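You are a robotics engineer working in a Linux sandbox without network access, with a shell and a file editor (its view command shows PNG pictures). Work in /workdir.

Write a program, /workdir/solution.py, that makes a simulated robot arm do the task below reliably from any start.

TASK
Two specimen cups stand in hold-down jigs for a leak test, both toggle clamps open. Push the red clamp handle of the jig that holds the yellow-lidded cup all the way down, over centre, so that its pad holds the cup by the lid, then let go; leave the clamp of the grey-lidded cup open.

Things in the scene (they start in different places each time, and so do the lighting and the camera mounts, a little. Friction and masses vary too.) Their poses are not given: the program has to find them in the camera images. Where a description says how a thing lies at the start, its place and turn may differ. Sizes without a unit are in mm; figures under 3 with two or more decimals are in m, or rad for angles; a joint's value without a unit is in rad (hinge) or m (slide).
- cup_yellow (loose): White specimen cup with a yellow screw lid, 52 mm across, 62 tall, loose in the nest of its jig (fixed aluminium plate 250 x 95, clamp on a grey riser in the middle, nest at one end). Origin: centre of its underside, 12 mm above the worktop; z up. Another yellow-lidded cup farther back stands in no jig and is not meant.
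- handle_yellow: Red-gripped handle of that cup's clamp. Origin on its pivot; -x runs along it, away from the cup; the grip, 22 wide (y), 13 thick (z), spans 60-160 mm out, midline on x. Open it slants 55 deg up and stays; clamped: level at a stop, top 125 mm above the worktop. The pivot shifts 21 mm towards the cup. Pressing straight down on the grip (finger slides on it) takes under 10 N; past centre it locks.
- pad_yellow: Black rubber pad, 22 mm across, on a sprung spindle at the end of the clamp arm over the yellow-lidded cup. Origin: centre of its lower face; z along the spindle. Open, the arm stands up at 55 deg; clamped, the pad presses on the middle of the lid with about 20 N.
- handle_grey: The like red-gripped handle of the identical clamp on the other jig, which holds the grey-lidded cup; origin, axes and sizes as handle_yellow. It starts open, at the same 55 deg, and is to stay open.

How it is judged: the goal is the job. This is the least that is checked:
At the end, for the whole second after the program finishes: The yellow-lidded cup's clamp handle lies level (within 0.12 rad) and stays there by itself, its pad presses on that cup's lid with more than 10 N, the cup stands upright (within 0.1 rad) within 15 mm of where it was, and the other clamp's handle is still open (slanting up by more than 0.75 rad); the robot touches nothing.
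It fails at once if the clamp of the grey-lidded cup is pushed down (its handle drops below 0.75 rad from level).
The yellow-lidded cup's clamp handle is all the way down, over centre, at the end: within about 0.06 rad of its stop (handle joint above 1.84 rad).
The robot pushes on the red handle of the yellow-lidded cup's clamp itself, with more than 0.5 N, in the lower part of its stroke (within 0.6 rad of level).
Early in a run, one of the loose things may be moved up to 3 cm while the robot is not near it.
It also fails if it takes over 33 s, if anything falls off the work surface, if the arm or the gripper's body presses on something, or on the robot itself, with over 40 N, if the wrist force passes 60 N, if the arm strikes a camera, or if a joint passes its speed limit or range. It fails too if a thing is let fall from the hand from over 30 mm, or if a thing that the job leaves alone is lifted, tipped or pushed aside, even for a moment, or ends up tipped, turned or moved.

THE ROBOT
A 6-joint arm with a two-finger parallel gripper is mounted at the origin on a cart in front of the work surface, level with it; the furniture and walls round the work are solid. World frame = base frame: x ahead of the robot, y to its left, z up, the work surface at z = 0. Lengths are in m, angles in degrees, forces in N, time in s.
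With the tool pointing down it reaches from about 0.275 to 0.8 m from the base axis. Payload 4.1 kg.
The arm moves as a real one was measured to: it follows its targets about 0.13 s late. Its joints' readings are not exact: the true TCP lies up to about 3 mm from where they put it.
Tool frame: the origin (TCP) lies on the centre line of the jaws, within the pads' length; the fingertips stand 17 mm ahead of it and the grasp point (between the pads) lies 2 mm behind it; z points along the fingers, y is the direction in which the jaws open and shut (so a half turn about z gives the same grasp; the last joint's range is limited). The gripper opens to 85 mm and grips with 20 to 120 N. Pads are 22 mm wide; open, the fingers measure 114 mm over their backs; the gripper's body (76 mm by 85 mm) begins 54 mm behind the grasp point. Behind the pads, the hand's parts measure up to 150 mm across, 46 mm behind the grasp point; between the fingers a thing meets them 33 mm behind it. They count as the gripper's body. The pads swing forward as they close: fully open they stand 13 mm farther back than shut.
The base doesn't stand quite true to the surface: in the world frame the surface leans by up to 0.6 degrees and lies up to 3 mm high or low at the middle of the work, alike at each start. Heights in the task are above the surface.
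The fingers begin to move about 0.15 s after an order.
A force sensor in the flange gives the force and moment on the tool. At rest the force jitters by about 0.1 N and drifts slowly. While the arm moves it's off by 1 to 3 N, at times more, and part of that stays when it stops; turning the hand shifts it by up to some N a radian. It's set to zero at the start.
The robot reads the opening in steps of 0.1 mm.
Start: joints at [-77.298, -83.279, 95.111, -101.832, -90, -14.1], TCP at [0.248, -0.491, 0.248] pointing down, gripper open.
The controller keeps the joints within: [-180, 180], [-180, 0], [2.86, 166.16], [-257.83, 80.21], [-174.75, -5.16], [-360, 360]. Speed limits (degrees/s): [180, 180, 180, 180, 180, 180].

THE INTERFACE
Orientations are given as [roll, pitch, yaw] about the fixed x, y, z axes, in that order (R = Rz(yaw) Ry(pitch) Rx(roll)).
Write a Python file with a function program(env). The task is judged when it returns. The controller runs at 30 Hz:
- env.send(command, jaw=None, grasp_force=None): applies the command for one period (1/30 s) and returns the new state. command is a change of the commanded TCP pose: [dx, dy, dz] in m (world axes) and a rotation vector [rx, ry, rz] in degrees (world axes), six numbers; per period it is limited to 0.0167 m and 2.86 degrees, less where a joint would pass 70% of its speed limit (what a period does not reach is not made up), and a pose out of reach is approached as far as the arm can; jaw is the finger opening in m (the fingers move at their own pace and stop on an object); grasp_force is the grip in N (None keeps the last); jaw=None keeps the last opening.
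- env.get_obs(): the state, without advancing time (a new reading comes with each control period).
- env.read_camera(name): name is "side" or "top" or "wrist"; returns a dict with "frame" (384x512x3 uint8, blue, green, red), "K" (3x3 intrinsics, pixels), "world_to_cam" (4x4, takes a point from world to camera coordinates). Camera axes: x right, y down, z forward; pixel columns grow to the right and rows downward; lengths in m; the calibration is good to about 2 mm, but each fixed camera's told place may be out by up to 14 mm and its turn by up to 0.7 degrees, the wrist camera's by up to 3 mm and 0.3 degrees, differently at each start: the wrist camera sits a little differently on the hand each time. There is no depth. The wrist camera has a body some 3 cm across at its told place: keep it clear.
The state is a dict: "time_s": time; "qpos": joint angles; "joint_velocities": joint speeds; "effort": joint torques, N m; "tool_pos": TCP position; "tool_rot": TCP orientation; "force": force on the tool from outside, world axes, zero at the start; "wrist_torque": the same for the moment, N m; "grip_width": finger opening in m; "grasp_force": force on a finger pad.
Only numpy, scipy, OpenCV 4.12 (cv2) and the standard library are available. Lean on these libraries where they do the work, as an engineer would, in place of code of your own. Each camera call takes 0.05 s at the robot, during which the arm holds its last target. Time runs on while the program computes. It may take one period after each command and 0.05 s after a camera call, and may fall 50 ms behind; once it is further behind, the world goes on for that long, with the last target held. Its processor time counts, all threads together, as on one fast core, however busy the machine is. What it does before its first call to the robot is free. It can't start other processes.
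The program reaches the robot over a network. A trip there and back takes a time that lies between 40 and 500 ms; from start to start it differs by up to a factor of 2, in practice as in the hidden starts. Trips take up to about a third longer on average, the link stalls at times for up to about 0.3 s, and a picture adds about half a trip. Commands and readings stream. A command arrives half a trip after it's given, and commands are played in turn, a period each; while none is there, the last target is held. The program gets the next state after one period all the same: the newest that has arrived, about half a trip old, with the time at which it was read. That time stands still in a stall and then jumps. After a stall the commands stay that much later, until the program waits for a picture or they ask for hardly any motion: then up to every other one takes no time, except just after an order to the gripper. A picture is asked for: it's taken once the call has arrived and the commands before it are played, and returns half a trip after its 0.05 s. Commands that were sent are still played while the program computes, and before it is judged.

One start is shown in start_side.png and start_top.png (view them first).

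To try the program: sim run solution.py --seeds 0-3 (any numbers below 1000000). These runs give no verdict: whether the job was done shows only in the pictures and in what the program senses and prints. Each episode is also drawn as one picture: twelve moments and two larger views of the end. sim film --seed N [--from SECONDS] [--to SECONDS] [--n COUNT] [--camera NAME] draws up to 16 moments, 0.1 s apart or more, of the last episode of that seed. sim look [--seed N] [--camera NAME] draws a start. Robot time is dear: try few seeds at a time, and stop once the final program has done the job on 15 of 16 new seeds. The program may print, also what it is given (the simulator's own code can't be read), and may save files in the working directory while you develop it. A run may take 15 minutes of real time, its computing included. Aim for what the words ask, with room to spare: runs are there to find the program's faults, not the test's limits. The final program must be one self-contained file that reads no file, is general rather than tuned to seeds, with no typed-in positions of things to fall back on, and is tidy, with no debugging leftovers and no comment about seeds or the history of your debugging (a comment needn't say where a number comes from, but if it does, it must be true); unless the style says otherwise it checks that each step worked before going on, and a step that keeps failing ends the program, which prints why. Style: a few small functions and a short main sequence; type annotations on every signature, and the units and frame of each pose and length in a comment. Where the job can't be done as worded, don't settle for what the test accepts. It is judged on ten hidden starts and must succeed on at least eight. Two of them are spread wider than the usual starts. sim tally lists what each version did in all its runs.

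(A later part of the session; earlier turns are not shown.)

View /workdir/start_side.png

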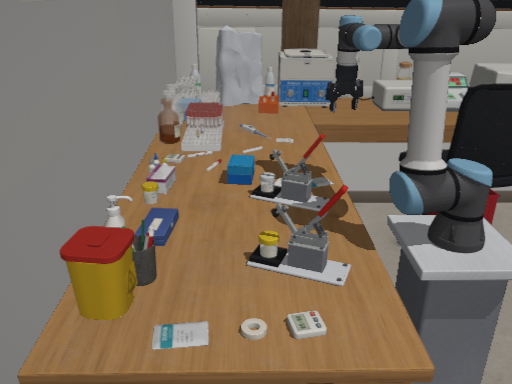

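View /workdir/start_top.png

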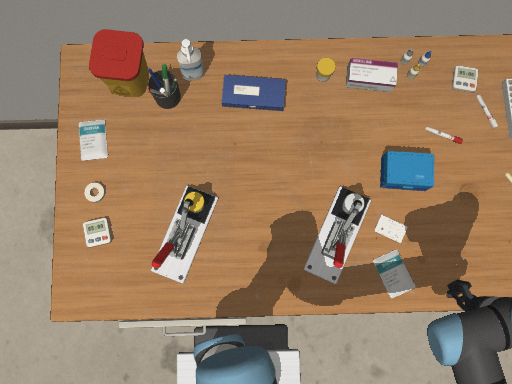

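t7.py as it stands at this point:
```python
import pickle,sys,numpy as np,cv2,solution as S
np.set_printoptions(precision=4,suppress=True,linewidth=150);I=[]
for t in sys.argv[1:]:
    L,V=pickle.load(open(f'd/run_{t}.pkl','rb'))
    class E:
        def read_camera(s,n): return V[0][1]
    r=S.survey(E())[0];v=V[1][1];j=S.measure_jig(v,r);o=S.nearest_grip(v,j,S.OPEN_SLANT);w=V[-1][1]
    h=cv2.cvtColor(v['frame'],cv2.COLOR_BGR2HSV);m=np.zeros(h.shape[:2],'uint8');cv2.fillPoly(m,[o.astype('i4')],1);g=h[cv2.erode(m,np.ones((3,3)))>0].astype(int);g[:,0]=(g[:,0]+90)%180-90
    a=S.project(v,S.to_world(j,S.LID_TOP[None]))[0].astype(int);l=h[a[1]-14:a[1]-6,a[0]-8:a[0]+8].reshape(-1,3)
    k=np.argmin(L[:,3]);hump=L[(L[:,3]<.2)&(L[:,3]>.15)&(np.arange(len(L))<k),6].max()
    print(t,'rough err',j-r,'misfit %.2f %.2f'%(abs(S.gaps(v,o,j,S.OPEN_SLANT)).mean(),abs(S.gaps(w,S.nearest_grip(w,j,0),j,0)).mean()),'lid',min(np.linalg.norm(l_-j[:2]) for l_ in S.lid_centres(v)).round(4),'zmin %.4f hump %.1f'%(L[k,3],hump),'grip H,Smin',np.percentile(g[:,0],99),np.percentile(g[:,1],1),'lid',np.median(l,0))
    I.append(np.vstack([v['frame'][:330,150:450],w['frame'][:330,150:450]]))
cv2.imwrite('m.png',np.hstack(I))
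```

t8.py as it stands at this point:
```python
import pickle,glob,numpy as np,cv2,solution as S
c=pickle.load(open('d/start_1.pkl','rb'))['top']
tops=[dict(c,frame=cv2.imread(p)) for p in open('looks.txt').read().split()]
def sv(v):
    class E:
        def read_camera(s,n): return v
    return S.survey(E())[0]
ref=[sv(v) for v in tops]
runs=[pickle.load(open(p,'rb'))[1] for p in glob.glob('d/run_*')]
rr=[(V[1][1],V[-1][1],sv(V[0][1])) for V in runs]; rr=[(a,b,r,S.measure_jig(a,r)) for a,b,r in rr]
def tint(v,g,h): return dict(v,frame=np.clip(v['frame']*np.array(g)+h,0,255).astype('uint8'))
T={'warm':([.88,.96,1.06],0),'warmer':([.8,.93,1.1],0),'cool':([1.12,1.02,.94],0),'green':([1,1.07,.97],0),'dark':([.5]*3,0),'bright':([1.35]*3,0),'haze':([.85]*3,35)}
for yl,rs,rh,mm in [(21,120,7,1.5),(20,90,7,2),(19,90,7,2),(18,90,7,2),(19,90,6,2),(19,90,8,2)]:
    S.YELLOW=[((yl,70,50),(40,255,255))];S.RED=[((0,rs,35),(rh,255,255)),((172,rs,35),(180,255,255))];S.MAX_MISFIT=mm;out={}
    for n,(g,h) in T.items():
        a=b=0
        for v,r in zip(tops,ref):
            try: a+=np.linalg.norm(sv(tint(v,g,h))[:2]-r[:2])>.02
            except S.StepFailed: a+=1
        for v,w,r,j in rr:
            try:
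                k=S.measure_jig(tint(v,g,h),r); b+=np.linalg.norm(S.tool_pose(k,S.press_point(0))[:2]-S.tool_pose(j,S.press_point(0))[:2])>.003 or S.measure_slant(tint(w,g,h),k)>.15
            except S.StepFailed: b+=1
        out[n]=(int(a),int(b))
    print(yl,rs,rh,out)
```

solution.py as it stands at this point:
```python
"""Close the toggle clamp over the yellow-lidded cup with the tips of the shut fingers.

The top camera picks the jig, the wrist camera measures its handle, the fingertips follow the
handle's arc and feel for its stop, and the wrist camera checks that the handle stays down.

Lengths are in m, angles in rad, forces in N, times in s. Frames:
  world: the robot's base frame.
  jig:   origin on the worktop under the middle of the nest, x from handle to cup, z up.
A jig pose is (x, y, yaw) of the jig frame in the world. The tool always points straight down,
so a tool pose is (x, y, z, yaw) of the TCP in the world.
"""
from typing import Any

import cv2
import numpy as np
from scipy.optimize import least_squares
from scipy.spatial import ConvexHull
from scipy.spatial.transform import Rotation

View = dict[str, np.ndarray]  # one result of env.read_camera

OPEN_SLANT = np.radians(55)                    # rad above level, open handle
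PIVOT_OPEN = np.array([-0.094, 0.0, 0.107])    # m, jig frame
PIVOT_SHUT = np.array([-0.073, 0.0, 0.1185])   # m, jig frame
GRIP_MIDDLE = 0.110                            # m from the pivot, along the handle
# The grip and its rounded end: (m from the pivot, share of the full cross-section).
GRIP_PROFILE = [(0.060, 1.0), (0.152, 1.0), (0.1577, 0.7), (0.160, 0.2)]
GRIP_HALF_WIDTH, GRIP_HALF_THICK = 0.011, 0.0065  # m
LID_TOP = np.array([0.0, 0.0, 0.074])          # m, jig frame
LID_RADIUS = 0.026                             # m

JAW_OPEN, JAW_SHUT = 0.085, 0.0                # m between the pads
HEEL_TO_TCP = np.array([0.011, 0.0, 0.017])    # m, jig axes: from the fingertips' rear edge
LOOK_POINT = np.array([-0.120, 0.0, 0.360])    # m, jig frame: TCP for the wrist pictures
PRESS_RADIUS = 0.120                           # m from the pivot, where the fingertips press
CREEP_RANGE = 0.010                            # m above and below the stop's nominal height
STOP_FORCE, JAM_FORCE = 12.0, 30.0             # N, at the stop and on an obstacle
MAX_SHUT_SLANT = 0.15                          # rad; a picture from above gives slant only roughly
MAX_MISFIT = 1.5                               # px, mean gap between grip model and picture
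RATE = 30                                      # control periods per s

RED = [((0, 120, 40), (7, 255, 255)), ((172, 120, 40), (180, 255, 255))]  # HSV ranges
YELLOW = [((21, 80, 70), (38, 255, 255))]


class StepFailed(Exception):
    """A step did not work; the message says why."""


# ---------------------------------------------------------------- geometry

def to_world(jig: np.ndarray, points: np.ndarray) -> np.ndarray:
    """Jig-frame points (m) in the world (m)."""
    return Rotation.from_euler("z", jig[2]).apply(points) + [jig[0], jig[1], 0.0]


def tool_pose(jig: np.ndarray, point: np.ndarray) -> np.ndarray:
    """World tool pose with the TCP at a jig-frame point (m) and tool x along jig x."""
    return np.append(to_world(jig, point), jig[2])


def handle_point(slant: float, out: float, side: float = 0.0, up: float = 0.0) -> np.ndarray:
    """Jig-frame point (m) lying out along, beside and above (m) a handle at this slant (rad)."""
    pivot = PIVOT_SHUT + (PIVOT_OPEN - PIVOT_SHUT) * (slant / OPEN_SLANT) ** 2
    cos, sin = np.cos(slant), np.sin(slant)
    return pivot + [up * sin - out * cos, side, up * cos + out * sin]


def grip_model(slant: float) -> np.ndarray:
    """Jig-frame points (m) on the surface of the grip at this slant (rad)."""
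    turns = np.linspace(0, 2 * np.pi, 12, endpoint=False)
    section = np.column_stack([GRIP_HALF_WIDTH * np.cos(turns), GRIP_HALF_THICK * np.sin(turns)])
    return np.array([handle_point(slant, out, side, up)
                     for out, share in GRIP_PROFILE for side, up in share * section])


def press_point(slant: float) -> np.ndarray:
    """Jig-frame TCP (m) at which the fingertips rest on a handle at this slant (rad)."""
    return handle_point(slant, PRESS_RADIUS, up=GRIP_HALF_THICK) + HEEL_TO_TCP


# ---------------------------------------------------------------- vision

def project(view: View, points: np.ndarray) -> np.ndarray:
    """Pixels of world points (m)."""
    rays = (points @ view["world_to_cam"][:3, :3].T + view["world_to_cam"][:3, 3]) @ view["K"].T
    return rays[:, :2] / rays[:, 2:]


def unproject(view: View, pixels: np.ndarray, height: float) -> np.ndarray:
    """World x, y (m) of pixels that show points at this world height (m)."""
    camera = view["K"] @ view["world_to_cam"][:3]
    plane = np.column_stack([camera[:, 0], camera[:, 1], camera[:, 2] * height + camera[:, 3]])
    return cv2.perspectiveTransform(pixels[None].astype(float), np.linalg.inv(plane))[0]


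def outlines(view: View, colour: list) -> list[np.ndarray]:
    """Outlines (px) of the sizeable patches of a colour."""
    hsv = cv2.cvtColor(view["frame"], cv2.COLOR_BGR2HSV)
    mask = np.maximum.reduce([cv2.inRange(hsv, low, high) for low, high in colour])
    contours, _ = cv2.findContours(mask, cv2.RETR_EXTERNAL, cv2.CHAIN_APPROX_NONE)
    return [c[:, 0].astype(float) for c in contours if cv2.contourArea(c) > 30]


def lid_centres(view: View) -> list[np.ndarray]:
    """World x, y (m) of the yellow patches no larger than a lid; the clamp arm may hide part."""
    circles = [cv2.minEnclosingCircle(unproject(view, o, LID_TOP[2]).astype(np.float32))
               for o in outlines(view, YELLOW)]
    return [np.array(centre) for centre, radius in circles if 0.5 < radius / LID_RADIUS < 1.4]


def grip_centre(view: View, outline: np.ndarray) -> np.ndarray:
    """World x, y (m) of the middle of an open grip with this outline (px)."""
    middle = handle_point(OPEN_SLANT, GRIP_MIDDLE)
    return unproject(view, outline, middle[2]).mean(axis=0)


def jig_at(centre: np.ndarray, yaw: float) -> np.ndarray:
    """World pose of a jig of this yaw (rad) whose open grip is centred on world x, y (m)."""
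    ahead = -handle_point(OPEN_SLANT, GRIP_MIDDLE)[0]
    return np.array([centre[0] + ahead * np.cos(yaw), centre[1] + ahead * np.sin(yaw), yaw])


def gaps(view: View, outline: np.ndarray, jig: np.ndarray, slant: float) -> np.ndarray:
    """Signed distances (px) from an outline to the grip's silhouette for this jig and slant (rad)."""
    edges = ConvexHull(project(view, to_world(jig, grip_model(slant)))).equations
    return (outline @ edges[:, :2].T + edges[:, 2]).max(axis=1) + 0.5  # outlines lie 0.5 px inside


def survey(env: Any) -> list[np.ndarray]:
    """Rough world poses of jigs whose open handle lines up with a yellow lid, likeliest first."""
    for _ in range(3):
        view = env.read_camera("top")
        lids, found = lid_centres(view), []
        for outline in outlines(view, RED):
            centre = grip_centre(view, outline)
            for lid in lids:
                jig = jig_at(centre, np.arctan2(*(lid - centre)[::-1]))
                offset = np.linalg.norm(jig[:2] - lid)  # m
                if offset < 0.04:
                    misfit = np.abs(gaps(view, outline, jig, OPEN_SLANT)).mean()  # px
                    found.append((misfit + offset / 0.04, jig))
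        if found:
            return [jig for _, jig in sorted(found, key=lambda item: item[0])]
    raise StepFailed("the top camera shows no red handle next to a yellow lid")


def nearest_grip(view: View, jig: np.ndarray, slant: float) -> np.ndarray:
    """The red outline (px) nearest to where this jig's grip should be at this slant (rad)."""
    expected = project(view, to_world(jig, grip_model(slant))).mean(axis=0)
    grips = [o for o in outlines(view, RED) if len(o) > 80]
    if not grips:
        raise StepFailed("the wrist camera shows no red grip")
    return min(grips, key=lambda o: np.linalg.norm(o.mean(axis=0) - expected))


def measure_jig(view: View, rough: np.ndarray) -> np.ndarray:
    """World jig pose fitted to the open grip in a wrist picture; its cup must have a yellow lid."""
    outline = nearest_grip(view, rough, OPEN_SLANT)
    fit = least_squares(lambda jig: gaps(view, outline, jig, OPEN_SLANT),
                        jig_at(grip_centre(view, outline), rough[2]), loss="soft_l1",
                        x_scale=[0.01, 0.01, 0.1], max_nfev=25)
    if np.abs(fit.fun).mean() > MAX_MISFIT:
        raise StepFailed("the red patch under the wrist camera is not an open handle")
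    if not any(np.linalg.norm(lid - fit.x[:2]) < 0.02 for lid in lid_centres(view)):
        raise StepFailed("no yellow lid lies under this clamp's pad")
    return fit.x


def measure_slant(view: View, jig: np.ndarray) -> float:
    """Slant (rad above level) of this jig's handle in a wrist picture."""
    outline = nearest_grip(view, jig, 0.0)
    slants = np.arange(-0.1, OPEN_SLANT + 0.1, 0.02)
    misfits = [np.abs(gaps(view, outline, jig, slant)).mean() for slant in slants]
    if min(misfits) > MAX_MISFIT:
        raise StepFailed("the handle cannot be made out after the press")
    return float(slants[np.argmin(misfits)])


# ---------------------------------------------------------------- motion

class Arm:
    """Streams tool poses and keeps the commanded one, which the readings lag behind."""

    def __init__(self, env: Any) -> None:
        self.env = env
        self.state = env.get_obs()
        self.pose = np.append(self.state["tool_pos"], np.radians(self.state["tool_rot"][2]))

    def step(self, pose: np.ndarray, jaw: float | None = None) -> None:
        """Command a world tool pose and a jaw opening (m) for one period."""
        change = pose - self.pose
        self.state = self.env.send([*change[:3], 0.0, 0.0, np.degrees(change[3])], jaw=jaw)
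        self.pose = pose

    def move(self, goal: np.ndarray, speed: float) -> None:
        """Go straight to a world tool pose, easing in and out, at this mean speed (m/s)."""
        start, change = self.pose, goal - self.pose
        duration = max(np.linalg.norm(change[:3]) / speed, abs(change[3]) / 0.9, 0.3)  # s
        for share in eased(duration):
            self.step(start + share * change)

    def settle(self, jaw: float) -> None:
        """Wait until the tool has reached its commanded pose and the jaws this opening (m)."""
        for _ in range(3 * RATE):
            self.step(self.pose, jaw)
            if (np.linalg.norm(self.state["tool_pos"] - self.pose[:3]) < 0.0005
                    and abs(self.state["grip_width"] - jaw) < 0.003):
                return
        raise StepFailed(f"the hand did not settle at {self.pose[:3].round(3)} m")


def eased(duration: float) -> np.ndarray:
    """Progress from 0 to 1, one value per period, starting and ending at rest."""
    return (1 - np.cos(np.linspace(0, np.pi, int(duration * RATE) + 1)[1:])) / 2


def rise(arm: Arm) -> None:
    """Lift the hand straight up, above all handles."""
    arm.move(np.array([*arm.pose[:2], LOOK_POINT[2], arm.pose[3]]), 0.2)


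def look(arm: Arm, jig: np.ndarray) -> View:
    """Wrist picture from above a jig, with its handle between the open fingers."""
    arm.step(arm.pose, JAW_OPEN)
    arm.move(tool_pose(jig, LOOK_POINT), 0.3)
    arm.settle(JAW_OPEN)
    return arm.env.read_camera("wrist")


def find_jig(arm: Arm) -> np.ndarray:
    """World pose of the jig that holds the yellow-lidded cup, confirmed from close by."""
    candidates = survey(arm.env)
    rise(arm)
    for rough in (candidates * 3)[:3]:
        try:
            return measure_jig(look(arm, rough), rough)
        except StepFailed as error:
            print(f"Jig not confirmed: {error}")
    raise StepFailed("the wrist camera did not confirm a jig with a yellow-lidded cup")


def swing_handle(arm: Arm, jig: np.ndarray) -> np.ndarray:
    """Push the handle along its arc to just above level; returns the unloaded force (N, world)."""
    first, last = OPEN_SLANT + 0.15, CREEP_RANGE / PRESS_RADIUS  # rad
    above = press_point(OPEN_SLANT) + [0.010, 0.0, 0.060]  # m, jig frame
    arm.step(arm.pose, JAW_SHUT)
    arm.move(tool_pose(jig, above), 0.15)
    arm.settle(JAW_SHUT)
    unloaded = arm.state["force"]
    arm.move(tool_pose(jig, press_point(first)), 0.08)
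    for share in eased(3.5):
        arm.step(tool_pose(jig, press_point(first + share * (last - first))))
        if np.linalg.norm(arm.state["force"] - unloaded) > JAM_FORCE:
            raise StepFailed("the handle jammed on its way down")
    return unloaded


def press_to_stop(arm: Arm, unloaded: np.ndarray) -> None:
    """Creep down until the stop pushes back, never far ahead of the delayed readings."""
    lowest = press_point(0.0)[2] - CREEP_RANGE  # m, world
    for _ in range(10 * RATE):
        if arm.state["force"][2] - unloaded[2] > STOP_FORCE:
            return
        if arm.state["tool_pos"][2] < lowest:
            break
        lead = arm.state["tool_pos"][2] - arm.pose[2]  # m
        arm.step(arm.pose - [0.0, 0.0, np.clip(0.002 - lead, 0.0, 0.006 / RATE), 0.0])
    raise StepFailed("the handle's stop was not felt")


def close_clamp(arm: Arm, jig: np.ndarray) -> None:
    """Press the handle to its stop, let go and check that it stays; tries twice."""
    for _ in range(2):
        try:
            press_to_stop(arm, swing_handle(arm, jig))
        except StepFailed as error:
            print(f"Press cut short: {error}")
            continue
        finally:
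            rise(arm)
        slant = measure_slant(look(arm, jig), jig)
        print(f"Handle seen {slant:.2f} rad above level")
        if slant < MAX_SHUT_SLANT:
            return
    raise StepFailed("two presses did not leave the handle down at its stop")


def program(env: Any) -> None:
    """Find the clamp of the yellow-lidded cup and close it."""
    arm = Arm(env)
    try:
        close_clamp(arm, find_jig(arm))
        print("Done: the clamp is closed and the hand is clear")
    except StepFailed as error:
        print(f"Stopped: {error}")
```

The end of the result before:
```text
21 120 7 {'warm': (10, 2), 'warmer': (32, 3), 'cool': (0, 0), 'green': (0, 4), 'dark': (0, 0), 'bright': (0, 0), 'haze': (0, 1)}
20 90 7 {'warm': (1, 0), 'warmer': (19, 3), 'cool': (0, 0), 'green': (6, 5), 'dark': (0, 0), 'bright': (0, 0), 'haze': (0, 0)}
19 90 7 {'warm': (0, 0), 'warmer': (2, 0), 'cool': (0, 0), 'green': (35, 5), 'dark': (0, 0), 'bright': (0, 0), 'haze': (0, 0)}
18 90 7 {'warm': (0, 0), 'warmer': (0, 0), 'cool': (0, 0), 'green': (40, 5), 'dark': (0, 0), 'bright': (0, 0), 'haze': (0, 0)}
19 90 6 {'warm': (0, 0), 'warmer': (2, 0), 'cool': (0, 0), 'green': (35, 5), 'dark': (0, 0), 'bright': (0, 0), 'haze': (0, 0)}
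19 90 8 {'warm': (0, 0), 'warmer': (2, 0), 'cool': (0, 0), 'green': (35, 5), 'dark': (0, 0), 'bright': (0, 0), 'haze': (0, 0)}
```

```bash
cd /workdir; python3 - <<'E'
s=open('solution.py').read()
def rep(a,b):
    global s
    assert a in s,a
    s=s.replace(a,b)
rep('''RED = [((0, 120, 40), (7, 255, 255)), ((172, 120, 40), (180, 255, 255))]  # HSV ranges
YELLOW = [((21, 80, 70), (38, 255, 255))]
''','''# OpenCV hue ranges, counted from the wooden worktop's hue so that the light's tint cancels.
RED, YELLOW = (-24, -7), (5, 24)
''')
rep("colour: list)","hues: tuple[int, int])")
rep('''    mask = np.maximum.reduce([cv2.inRange(hsv, low, high) for low, high in colour])
''','''    coloured = cv2.inRange(hsv, (0, 80, 35), (180, 255, 255)) > 0
    worktop = np.bincount(hsv[coloured, 0], minlength=180).argmax()
    hue = (hsv[..., 0].astype(int) - worktop + 90) % 180 - 90
    mask = (coloured & (hue >= hues[0]) & (hue <= hues[1])).astype(np.uint8)
''')
rep("patches of a colour.","patches in a range of hues.")
rep("MAX_MISFIT = 1.5 ","MAX_MISFIT = 2.0 ")
open('solution.py','w').write(s)
t=open('t8.py').read()
t=t.replace("[(21,120,7,1.5),(20,90,7,2),(19,90,7,2),(18,90,7,2),(19,90,6,2),(19,90,8,2)]","[(5,0,-7,2),(4,0,-6,2),(6,0,-5,2)]")
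import re
t=re.sub(r"S.YELLOW=.*?;S.MAX","S.YELLOW=(yl,24);S.RED=(-24,rh);S.MAX",t)
open('t8.py','w').write(t)
E
python3 t8.py; python3 t7.py 598e10 dfbd89 48b3c9 24edc7 3272cb; sim film --seed 130 --from 9.2 --to 9.3 --n 1 --camera wrist
```

```text
5 0 -7 {'warm': (0, 0), 'warmer': (0, 0), 'cool': (0, 0), 'green': (0, 0), 'dark': (0, 0), 'bright': (0, 0), 'haze': (0, 0)}
4 0 -6 {'warm': (0, 0), 'warmer': (0, 0), 'cool': (0, 0), 'green': (0, 0), 'dark': (0, 0), 'bright': (0, 0), 'haze': (0, 0)}
6 0 -5 {'warm': (0, 0), 'warmer': (0, 0), 'cool': (0, 0), 'green': (0, 0), 'dark': (0, 0), 'bright': (0, 0), 'haze': (0, 0)}
598e10 rough err [0.01   0.0031 0.0072] misfit 0.58 0.52 lid 0.0008 zmin 0.1416 hump 4.8 grip H,Smin 2.0 180.0 lid [ 29. 125. 217.]
dfbd89 rough err [-0.0054 -0.009  -0.0081] misfit 0.47 0.63 lid 0.003 zmin 0.1412 hump 5.2 grip H,Smin 2.0 177.0 lid [ 28. 124. 231.]
48b3c9 rough err [-0.005   0.0182  0.0263] misfit 0.44 0.47 lid 0.0013 zmin 0.1405 hump 5.1 grip H,Smin 4.0 143.0 lid [ 23. 141. 184.]
24edc7 rough err [ 0.0068  0.0078 -0.0066] misfit 0.40 0.45 lid 0.002 zmin 0.1407 hump 4.2 grip H,Smin 2.0 166.0 lid [ 23. 120. 227.]
3272cb rough err [-0.017  -0.0027 -0.0073] misfit 0.45 0.66 lid 0.0028 zmin 0.1401 hump 5.2 grip H,Smin 2.0 177.0 lid [ 25. 134. 220.]
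picture: /workdir/pics/part_1_130.png
```

View /workdir/pics/part_1_130.png

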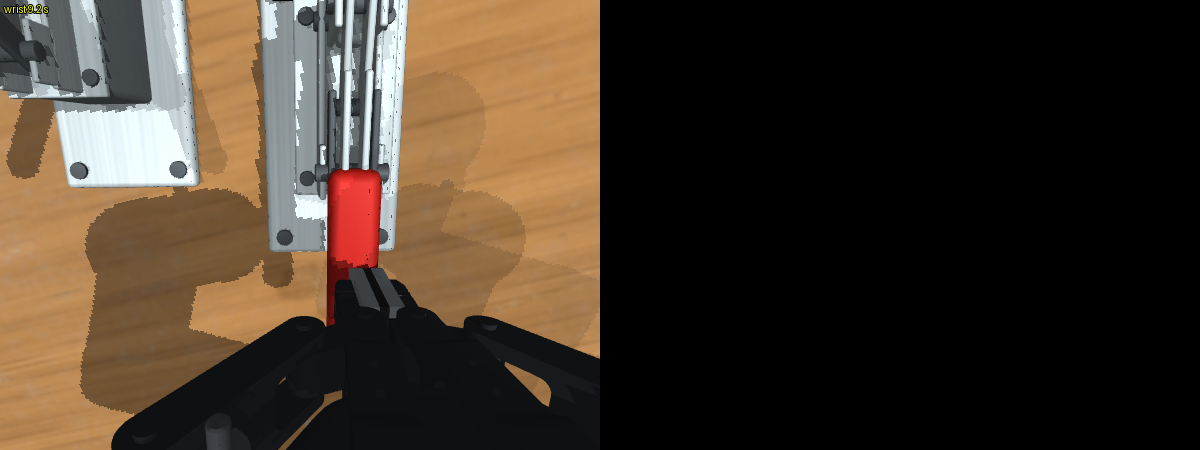

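```bash
cd /workdir; sed -i 's/fit.x\[:2\]) < 0.02 for/fit.x[:2]) < LID_RADIUS for/' solution.py; cat solution.py; sim run solution.py --seeds 2000-2003
```

```text
"""Close the toggle clamp over the yellow-lidded cup with the tips of the shut fingers.

The top camera picks the jig, the wrist camera measures its handle, the fingertips follow the
handle's arc and feel for its stop, and the wrist camera checks that the handle stays down.

Lengths are in m, angles in rad, forces in N, times in s. Frames:
  world: the robot's base frame.
  jig:   origin on the worktop under the middle of the nest, x from handle to cup, z up.
A jig pose is (x, y, yaw) of the jig frame in the world. The tool always points straight down,
so a tool pose is (x, y, z, yaw) of the TCP in the world.
"""
from typing import Any

import cv2
import numpy as np
from scipy.optimize import least_squares
from scipy.spatial import ConvexHull
from scipy.spatial.transform import Rotation

View = dict[str, np.ndarray]  # one result of env.read_camera

OPEN_SLANT = np.radians(55)                    # rad above level, open handle
PIVOT_OPEN = np.array([-0.094, 0.0, 0.107])    # m, jig frame
PIVOT_SHUT = np.array([-0.073, 0.0, 0.1185])   # m, jig frame
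GRIP_MIDDLE = 0.110                            # m from the pivot, along the handle
# The grip and its rounded end: (m from the pivot, share of the full cross-section).
GRIP_PROFILE = [(0.060, 1.0), (0.152, 1.0), (0.1577, 0.7), (0.160, 0.2)]
GRIP_HALF_WIDTH, GRIP_HALF_THICK = 0.011, 0.0065  # m
LID_TOP = np.array([0.0, 0.0, 0.074])          # m, jig frame
LID_RADIUS = 0.026                             # m

JAW_OPEN, JAW_SHUT = 0.085, 0.0                # m between the pads
HEEL_TO_TCP = np.array([0.011, 0.0, 0.017])    # m, jig axes: from the fingertips' rear edge
LOOK_POINT = np.array([-0.120, 0.0, 0.360])    # m, jig frame: TCP for the wrist pictures
PRESS_RADIUS = 0.120                           # m from the pivot, where the fingertips press
CREEP_RANGE = 0.010                            # m above and below the stop's nominal height
STOP_FORCE, JAM_FORCE = 12.0, 30.0             # N, at the stop and on an obstacle
MAX_SHUT_SLANT = 0.15                          # rad; a picture from above gives slant only roughly
MAX_MISFIT = 2.0                               # px, mean gap between grip model and picture
RATE = 30                                      # control periods per s

# OpenCV hue ranges, counted from the wooden worktop's hue so that the light's tint cancels.
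RED, YELLOW = (-24, -7), (5, 24)


class StepFailed(Exception):
    """A step did not work; the message says why."""


# ---------------------------------------------------------------- geometry

def to_world(jig: np.ndarray, points: np.ndarray) -> np.ndarray:
    """Jig-frame points (m) in the world (m)."""
    return Rotation.from_euler("z", jig[2]).apply(points) + [jig[0], jig[1], 0.0]


def tool_pose(jig: np.ndarray, point: np.ndarray) -> np.ndarray:
    """World tool pose with the TCP at a jig-frame point (m) and tool x along jig x."""
    return np.append(to_world(jig, point), jig[2])


def handle_point(slant: float, out: float, side: float = 0.0, up: float = 0.0) -> np.ndarray:
    """Jig-frame point (m) lying out along, beside and above (m) a handle at this slant (rad)."""
    pivot = PIVOT_SHUT + (PIVOT_OPEN - PIVOT_SHUT) * (slant / OPEN_SLANT) ** 2
    cos, sin = np.cos(slant), np.sin(slant)
    return pivot + [up * sin - out * cos, side, up * cos + out * sin]


def grip_model(slant: float) -> np.ndarray:
    """Jig-frame points (m) on the surface of the grip at this slant (rad)."""
    turns = np.linspace(0, 2 * np.pi, 12, endpoint=False)
    section = np.column_stack([GRIP_HALF_WIDTH * np.cos(turns), GRIP_HALF_THICK * np.sin(turns)])
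    return np.array([handle_point(slant, out, side, up)
                     for out, share in GRIP_PROFILE for side, up in share * section])


def press_point(slant: float) -> np.ndarray:
    """Jig-frame TCP (m) at which the fingertips rest on a handle at this slant (rad)."""
    return handle_point(slant, PRESS_RADIUS, up=GRIP_HALF_THICK) + HEEL_TO_TCP


# ---------------------------------------------------------------- vision

def project(view: View, points: np.ndarray) -> np.ndarray:
    """Pixels of world points (m)."""
    rays = (points @ view["world_to_cam"][:3, :3].T + view["world_to_cam"][:3, 3]) @ view["K"].T
    return rays[:, :2] / rays[:, 2:]


def unproject(view: View, pixels: np.ndarray, height: float) -> np.ndarray:
    """World x, y (m) of pixels that show points at this world height (m)."""
    camera = view["K"] @ view["world_to_cam"][:3]
    plane = np.column_stack([camera[:, 0], camera[:, 1], camera[:, 2] * height + camera[:, 3]])
    return cv2.perspectiveTransform(pixels[None].astype(float), np.linalg.inv(plane))[0]


def outlines(view: View, hues: tuple[int, int]) -> list[np.ndarray]:
    """Outlines (px) of the sizeable patches in a range of hues."""
    hsv = cv2.cvtColor(view["frame"], cv2.COLOR_BGR2HSV)
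    coloured = cv2.inRange(hsv, (0, 80, 35), (180, 255, 255)) > 0
    worktop = np.bincount(hsv[coloured, 0], minlength=180).argmax()
    hue = (hsv[..., 0].astype(int) - worktop + 90) % 180 - 90
    mask = (coloured & (hue >= hues[0]) & (hue <= hues[1])).astype(np.uint8)
    contours, _ = cv2.findContours(mask, cv2.RETR_EXTERNAL, cv2.CHAIN_APPROX_NONE)
    return [c[:, 0].astype(float) for c in contours if cv2.contourArea(c) > 30]


def lid_centres(view: View) -> list[np.ndarray]:
    """World x, y (m) of the yellow patches no larger than a lid; the clamp arm may hide part."""
    circles = [cv2.minEnclosingCircle(unproject(view, o, LID_TOP[2]).astype(np.float32))
               for o in outlines(view, YELLOW)]
    return [np.array(centre) for centre, radius in circles if 0.5 < radius / LID_RADIUS < 1.4]


def grip_centre(view: View, outline: np.ndarray) -> np.ndarray:
    """World x, y (m) of the middle of an open grip with this outline (px)."""
    middle = handle_point(OPEN_SLANT, GRIP_MIDDLE)
    return unproject(view, outline, middle[2]).mean(axis=0)


def jig_at(centre: np.ndarray, yaw: float) -> np.ndarray:
    """World pose of a jig of this yaw (rad) whose open grip is centred on world x, y (m)."""
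    ahead = -handle_point(OPEN_SLANT, GRIP_MIDDLE)[0]
    return np.array([centre[0] + ahead * np.cos(yaw), centre[1] + ahead * np.sin(yaw), yaw])


def gaps(view: View, outline: np.ndarray, jig: np.ndarray, slant: float) -> np.ndarray:
    """Signed distances (px) from an outline to the grip's silhouette for this jig and slant (rad)."""
    edges = ConvexHull(project(view, to_world(jig, grip_model(slant)))).equations
    return (outline @ edges[:, :2].T + edges[:, 2]).max(axis=1) + 0.5  # outlines lie 0.5 px inside


def survey(env: Any) -> list[np.ndarray]:
    """Rough world poses of jigs whose open handle lines up with a yellow lid, likeliest first."""
    for _ in range(3):
        view = env.read_camera("top")
        lids, found = lid_centres(view), []
        for outline in outlines(view, RED):
            centre = grip_centre(view, outline)
            for lid in lids:
                jig = jig_at(centre, np.arctan2(*(lid - centre)[::-1]))
                offset = np.linalg.norm(jig[:2] - lid)  # m
                if offset < 0.04:
                    misfit = np.abs(gaps(view, outline, jig, OPEN_SLANT)).mean()  # px
                    found.append((misfit + offset / 0.04, jig))
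        if found:
            return [jig for _, jig in sorted(found, key=lambda item: item[0])]
    raise StepFailed("the top camera shows no red handle next to a yellow lid")


def nearest_grip(view: View, jig: np.ndarray, slant: float) -> np.ndarray:
    """The red outline (px) nearest to where this jig's grip should be at this slant (rad)."""
    expected = project(view, to_world(jig, grip_model(slant))).mean(axis=0)
    grips = [o for o in outlines(view, RED) if len(o) > 80]
    if not grips:
        raise StepFailed("the wrist camera shows no red grip")
    return min(grips, key=lambda o: np.linalg.norm(o.mean(axis=0) - expected))


def measure_jig(view: View, rough: np.ndarray) -> np.ndarray:
    """World jig pose fitted to the open grip in a wrist picture; its cup must have a yellow lid."""
    outline = nearest_grip(view, rough, OPEN_SLANT)
    fit = least_squares(lambda jig: gaps(view, outline, jig, OPEN_SLANT),
                        jig_at(grip_centre(view, outline), rough[2]), loss="soft_l1",
                        x_scale=[0.01, 0.01, 0.1], max_nfev=25)
    if np.abs(fit.fun).mean() > MAX_MISFIT:
        raise StepFailed("the red patch under the wrist camera is not an open handle")
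    if not any(np.linalg.norm(lid - fit.x[:2]) < LID_RADIUS for lid in lid_centres(view)):
        raise StepFailed("no yellow lid lies under this clamp's pad")
    return fit.x


def measure_slant(view: View, jig: np.ndarray) -> float:
    """Slant (rad above level) of this jig's handle in a wrist picture."""
    outline = nearest_grip(view, jig, 0.0)
    slants = np.arange(-0.1, OPEN_SLANT + 0.1, 0.02)
    misfits = [np.abs(gaps(view, outline, jig, slant)).mean() for slant in slants]
    if min(misfits) > MAX_MISFIT:
        raise StepFailed("the handle cannot be made out after the press")
    return float(slants[np.argmin(misfits)])


# ---------------------------------------------------------------- motion

class Arm:
    """Streams tool poses and keeps the commanded one, which the readings lag behind."""

    def __init__(self, env: Any) -> None:
        self.env = env
        self.state = env.get_obs()
        self.pose = np.append(self.state["tool_pos"], np.radians(self.state["tool_rot"][2]))

    def step(self, pose: np.ndarray, jaw: float | None = None) -> None:
        """Command a world tool pose and a jaw opening (m) for one period."""
        change = pose - self.pose
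        self.state = self.env.send([*change[:3], 0.0, 0.0, np.degrees(change[3])], jaw=jaw)
        self.pose = pose

    def move(self, goal: np.ndarray, speed: float) -> None:
        """Go straight to a world tool pose, easing in and out, at this mean speed (m/s)."""
        start, change = self.pose, goal - self.pose
        duration = max(np.linalg.norm(change[:3]) / speed, abs(change[3]) / 0.9, 0.3)  # s
        for share in eased(duration):
            self.step(start + share * change)

    def settle(self, jaw: float) -> None:
        """Wait until the tool has reached its commanded pose and the jaws this opening (m)."""
        for _ in range(3 * RATE):
            self.step(self.pose, jaw)
            if (np.linalg.norm(self.state["tool_pos"] - self.pose[:3]) < 0.0005
                    and abs(self.state["grip_width"] - jaw) < 0.003):
                return
        raise StepFailed(f"the hand did not settle at {self.pose[:3].round(3)} m")


def eased(duration: float) -> np.ndarray:
    """Progress from 0 to 1, one value per period, starting and ending at rest."""
    return (1 - np.cos(np.linspace(0, np.pi, int(duration * RATE) + 1)[1:])) / 2


def rise(arm: Arm) -> None:
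    """Lift the hand straight up, above all handles."""
    arm.move(np.array([*arm.pose[:2], LOOK_POINT[2], arm.pose[3]]), 0.2)


def look(arm: Arm, jig: np.ndarray) -> View:
    """Wrist picture from above a jig, with its handle between the open fingers."""
    arm.step(arm.pose, JAW_OPEN)
    arm.move(tool_pose(jig, LOOK_POINT), 0.3)
    arm.settle(JAW_OPEN)
    return arm.env.read_camera("wrist")


def find_jig(arm: Arm) -> np.ndarray:
    """World pose of the jig that holds the yellow-lidded cup, confirmed from close by."""
    candidates = survey(arm.env)
    rise(arm)
    for rough in (candidates * 3)[:3]:
        try:
            return measure_jig(look(arm, rough), rough)
        except StepFailed as error:
            print(f"Jig not confirmed: {error}")
    raise StepFailed("the wrist camera did not confirm a jig with a yellow-lidded cup")


def swing_handle(arm: Arm, jig: np.ndarray) -> np.ndarray:
    """Push the handle along its arc to just above level; returns the unloaded force (N, world)."""
    first, last = OPEN_SLANT + 0.15, CREEP_RANGE / PRESS_RADIUS  # rad
    above = press_point(OPEN_SLANT) + [0.010, 0.0, 0.060]  # m, jig frame
    arm.step(arm.pose, JAW_SHUT)
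    arm.move(tool_pose(jig, above), 0.15)
    arm.settle(JAW_SHUT)
    unloaded = arm.state["force"]
    arm.move(tool_pose(jig, press_point(first)), 0.08)
    for share in eased(3.5):
        arm.step(tool_pose(jig, press_point(first + share * (last - first))))
        if np.linalg.norm(arm.state["force"] - unloaded) > JAM_FORCE:
            raise StepFailed("the handle jammed on its way down")
    return unloaded


def press_to_stop(arm: Arm, unloaded: np.ndarray) -> None:
    """Creep down until the stop pushes back, never far ahead of the delayed readings."""
    lowest = press_point(0.0)[2] - CREEP_RANGE  # m, world
    for _ in range(10 * RATE):
        if arm.state["force"][2] - unloaded[2] > STOP_FORCE:
            return
        if arm.state["tool_pos"][2] < lowest:
            break
        lead = arm.state["tool_pos"][2] - arm.pose[2]  # m
        arm.step(arm.pose - [0.0, 0.0, np.clip(0.002 - lead, 0.0, 0.006 / RATE), 0.0])
    raise StepFailed("the handle's stop was not felt")


def close_clamp(arm: Arm, jig: np.ndarray) -> None:
    """Press the handle to its stop, let go and check that it stays; tries twice."""
    for _ in range(2):
        try:
            press_to_stop(arm, swing_handle(arm, jig))
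        except StepFailed as error:
            print(f"Press cut short: {error}")
            continue
        finally:
            rise(arm)
        slant = measure_slant(look(arm, jig), jig)
        print(f"Handle seen {slant:.2f} rad above level")
        if slant < MAX_SHUT_SLANT:
            return
    raise StepFailed("two presses did not leave the handle down at its stop")


def program(env: Any) -> None:
    """Find the clamp of the yellow-lidded cup and close it."""
    arm = Arm(env)
    try:
        close_clamp(arm, find_jig(arm))
        print("Done: the clamp is closed and the hand is clear")
    except StepFailed as error:
        print(f"Stopped: {error}")
seed 2000: ran (12.44 s)
  peaks (forces smoothed over 0.04 s; joint_speed as a share of its limit): {'wrist_N': 17.77, 'joint_speed': 0.27}
  printed:
    Handle seen 0.00 rad above level
    Done: the clamp is closed and the hand is clear
seed 2001: ran (13.47 s)
  peaks (forces smoothed over 0.04 s; joint_speed as a share of its limit): {'wrist_N': 16.19, 'joint_speed': 0.27}
  printed:
    Handle seen 0.00 rad above level
    Done: the clamp is closed and the hand is clear
seed 2002: ran (12.64 s)
  peaks (forces smoothed over 0.04 s; joint_speed as a share of its limit): {'wrist_N': 19.19, 'joint_speed': 0.3}
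  printed:
    Handle seen 0.00 rad above level
    Done: the clamp is closed and the hand is clear
seed 2003: ran (12.72 s)
  peaks (forces smoothed over 0.04 s; joint_speed as a share of its limit): {'wrist_N': 19.87, 'joint_speed': 0.29}
  printed:
    Handle seen 0.02 rad above level
    Done: the clamp is closed and the hand is clear
seed 2000 drawn, picture: /workdir/pics/film_12_2000.png
seed 2001 drawn, picture: /workdir/pics/film_12_2001.png
seed 2002 drawn, picture: /workdir/pics/film_12_2002.png
seed 2003 drawn, picture: /workdir/pics/film_12_2003.png
4 run
```

```bash
cd /workdir; sim run solution.py --seeds 2004-2009 | grep -v drawn; sim run solution.py --seeds 2010-2015 | grep -v drawn; python3 - <<'E'
import cv2,glob,numpy as np
I=[]
for s in range(2000,2016):
    f=cv2.imread(glob.glob(f'pics/film_*_{s}.png')[0])
    a=cv2.resize(f[450+40:675-30,900+60:1200-60],None,fx=2,fy=2,interpolation=cv2.INTER_CUBIC); b=f[685:685+a.shape[0],250:400]
    t=np.hstack([a,b]);cv2.putText(t,str(s),(3,20),0,.6,(0,255,255),2);I.append(t)
cv2.imwrite('m.png',np.vstack([np.hstack(I[k:k+4]) for k in range(0,16,4)]))
E
sim tally
```

View /workdir/m.png

```text
seed 2004: ran (12.55 s)
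  peaks (forces smoothed over 0.04 s; joint_speed as a share of its limit): {'wrist_N': 18.0, 'joint_speed': 0.29}
  printed:
    Handle seen 0.00 rad above level
    Done: the clamp is closed and the hand is clear
seed 2005: ran (13.54 s)
  peaks (forces smoothed over 0.04 s; joint_speed as a share of its limit): {'wrist_N': 18.21, 'joint_speed': 0.36}
  printed:
    Handle seen 0.02 rad above level
    Done: the clamp is closed and the hand is clear
seed 2006: ran (14.17 s)
  peaks (forces smoothed over 0.04 s; joint_speed as a share of its limit): {'wrist_N': 19.88, 'joint_speed': 0.37}
  printed:
    Handle seen 0.02 rad above level
    Done: the clamp is closed and the hand is clear
seed 2007: ran (12.56 s)
  peaks (forces smoothed over 0.04 s; joint_speed as a share of its limit): {'wrist_N': 20.42, 'joint_speed': 0.29}
  printed:
    Handle seen 0.00 rad above level
    Done: the clamp is closed and the hand is clear
seed 2008: ran (12.67 s)
  peaks (forces smoothed over 0.04 s; joint_speed as a share of its limit): {'wrist_N': 20.98, 'joint_speed': 0.28}
  printed:
    Handle seen 0.04 rad above level
    Done: the clamp is closed and the hand is clear
seed 2009: ran (13.76 s)
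  peaks (forces smoothed over 0.04 s; joint_speed as a share of its limit): {'wrist_N': 17.16, 'joint_speed': 0.38}
  printed:
    Handle seen 0.04 rad above level
    Done: the clamp is closed and the hand is clear
6 run
seed 2010: ran (13.9 s)
  peaks (forces smoothed over 0.04 s; joint_speed as a share of its limit): {'wrist_N': 24.28, 'joint_speed': 0.39}
  printed:
    Handle seen 0.00 rad above level
    Done: the clamp is closed and the hand is clear
seed 2011: ran (12.48 s)
  peaks (forces smoothed over 0.04 s; joint_speed as a share of its limit): {'wrist_N': 18.69, 'joint_speed': 0.28}
  printed:
    Handle seen 0.02 rad above level
    Done: the clamp is closed and the hand is clear
seed 2012: ran (13.51 s)
  peaks (forces smoothed over 0.04 s; joint_speed as a share of its limit): {'wrist_N': 17.56, 'joint_speed': 0.36}
  printed:
    Handle seen 0.02 rad above level
    Done: the clamp is closed and the hand is clear
seed 2013: ran (12.6 s)
  peaks (forces smoothed over 0.04 s; joint_speed as a share of its limit): {'wrist_N': 17.16, 'joint_speed': 0.27}
  printed:
    Handle seen 0.02 rad above level
    Done: the clamp is closed and the hand is clear
seed 2014: ran (13.73 s)
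  peaks (forces smoothed over 0.04 s; joint_speed as a share of its limit): {'wrist_N': 22.23, 'joint_speed': 0.36}
  printed:
    Handle seen 0.02 rad above level
    Done: the clamp is closed and the hand is clear
seed 2015: ran (13.38 s)
  peaks (forces smoothed over 0.04 s; joint_speed as a share of its limit): {'wrist_N': 16.87, 'joint_speed': 0.27}
  printed:
    Handle seen 0.02 rad above level
    Done: the clamp is closed and the hand is clear
6 run
version 1, probe.py: 2 runs, on seeds 1-2; peak wrist force 0 N, highest fall 0 mm, largest shift of a thing to be left alone 0 mm
version 2, probe2.py: 1 runs, on seeds 1; peak wrist force 2 N, highest fall 0 mm, largest shift of a thing to be left alone 0 mm
version 3, dbg.py: 1 runs, on seeds 2; peak wrist force 24 N, highest fall 0 mm, largest shift of a thing to be left alone 1 mm
version 4, dbg.py: 4 runs, on seeds 111,115,130,135; peak wrist force 19 N, highest fall 0 mm, largest shift of a thing to be left alone 1 mm
version 5, solution.py as it stands: 16 runs, on seeds 2000-2015; peak wrist force 24 N, highest fall 0 mm, largest shift of a thing to be left alone 1 mm
```

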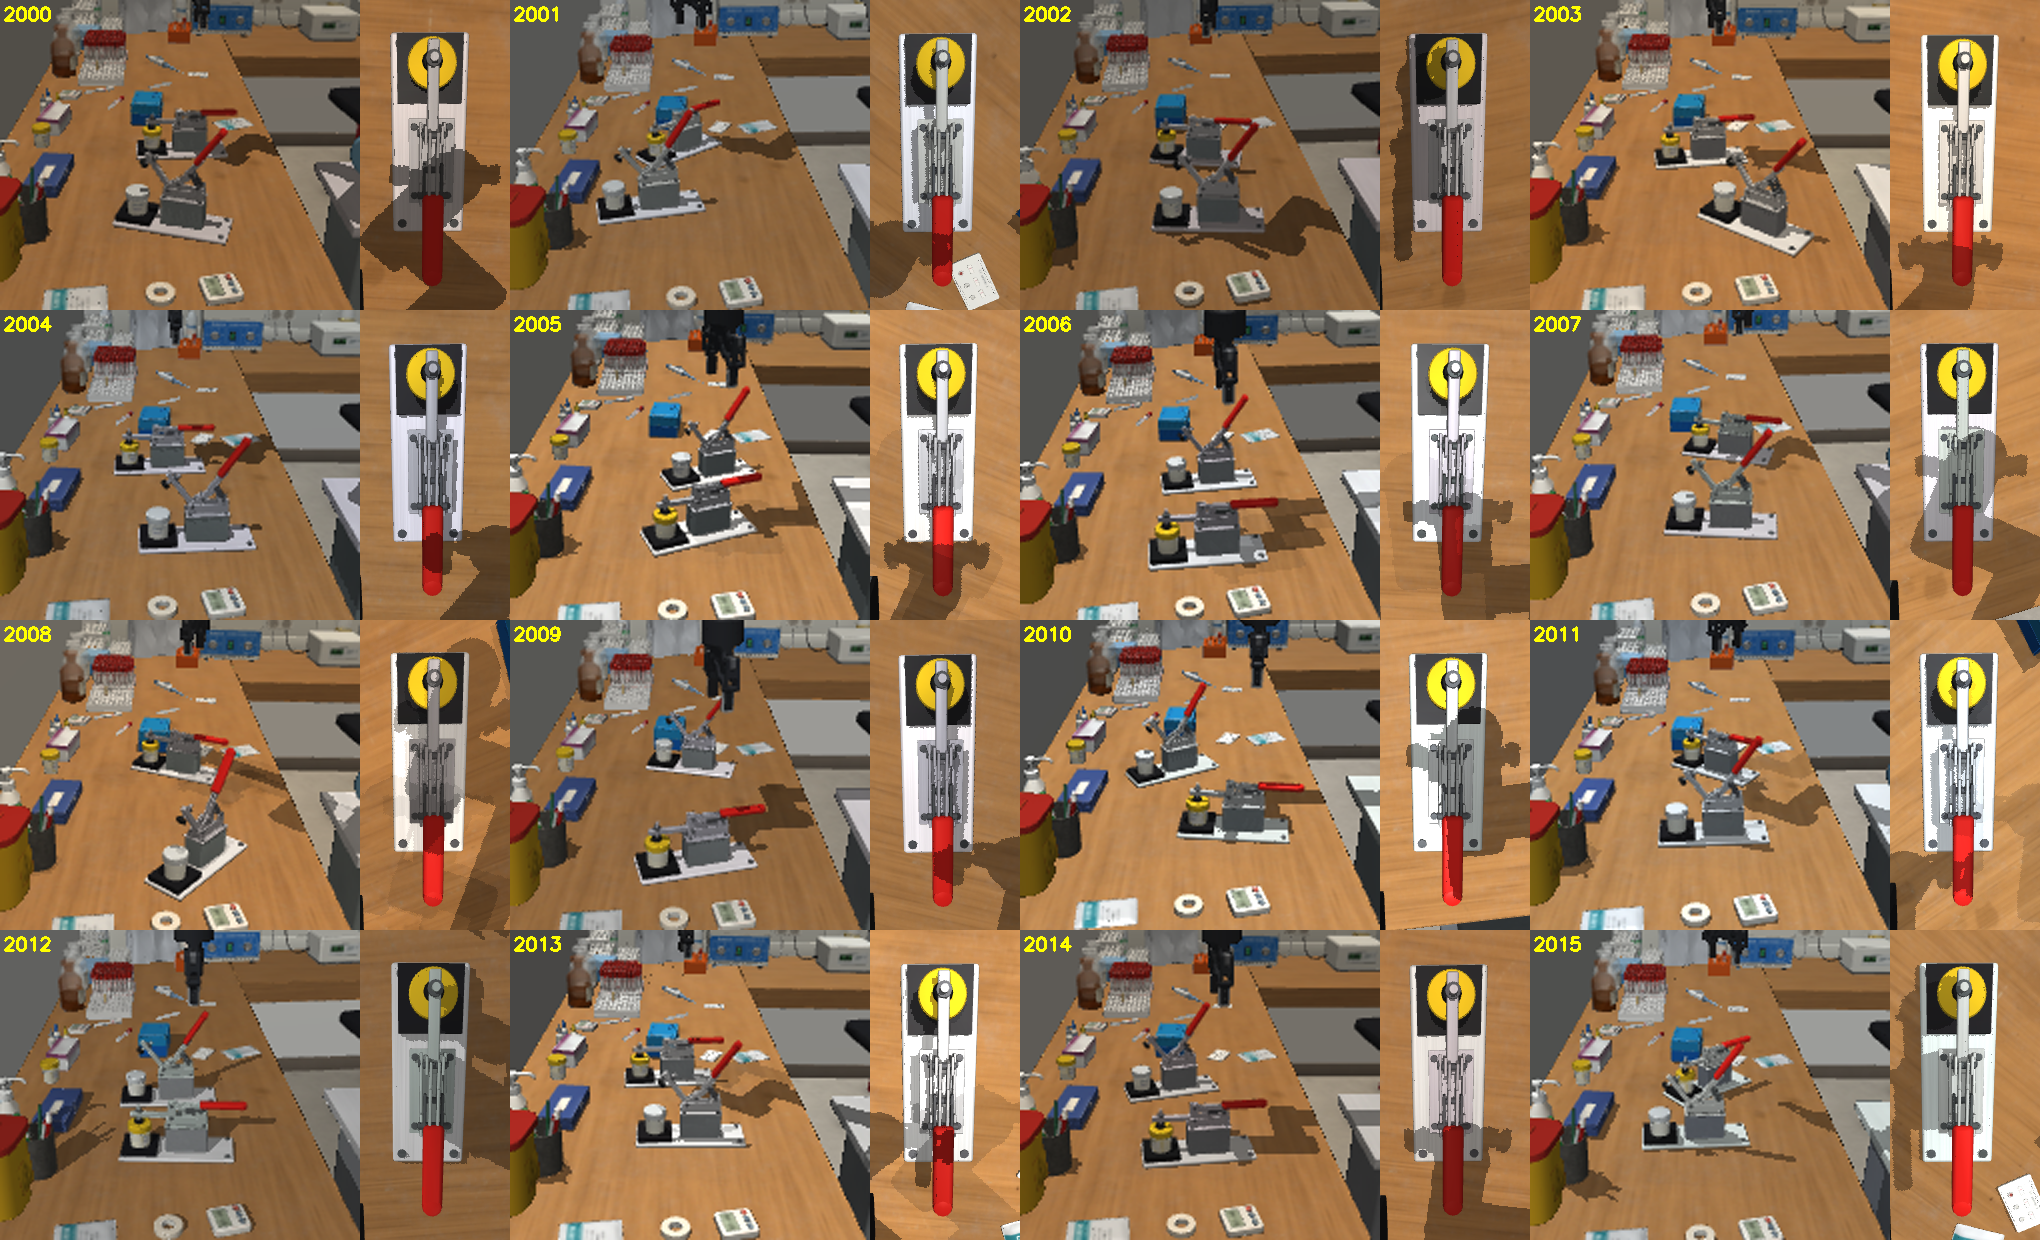

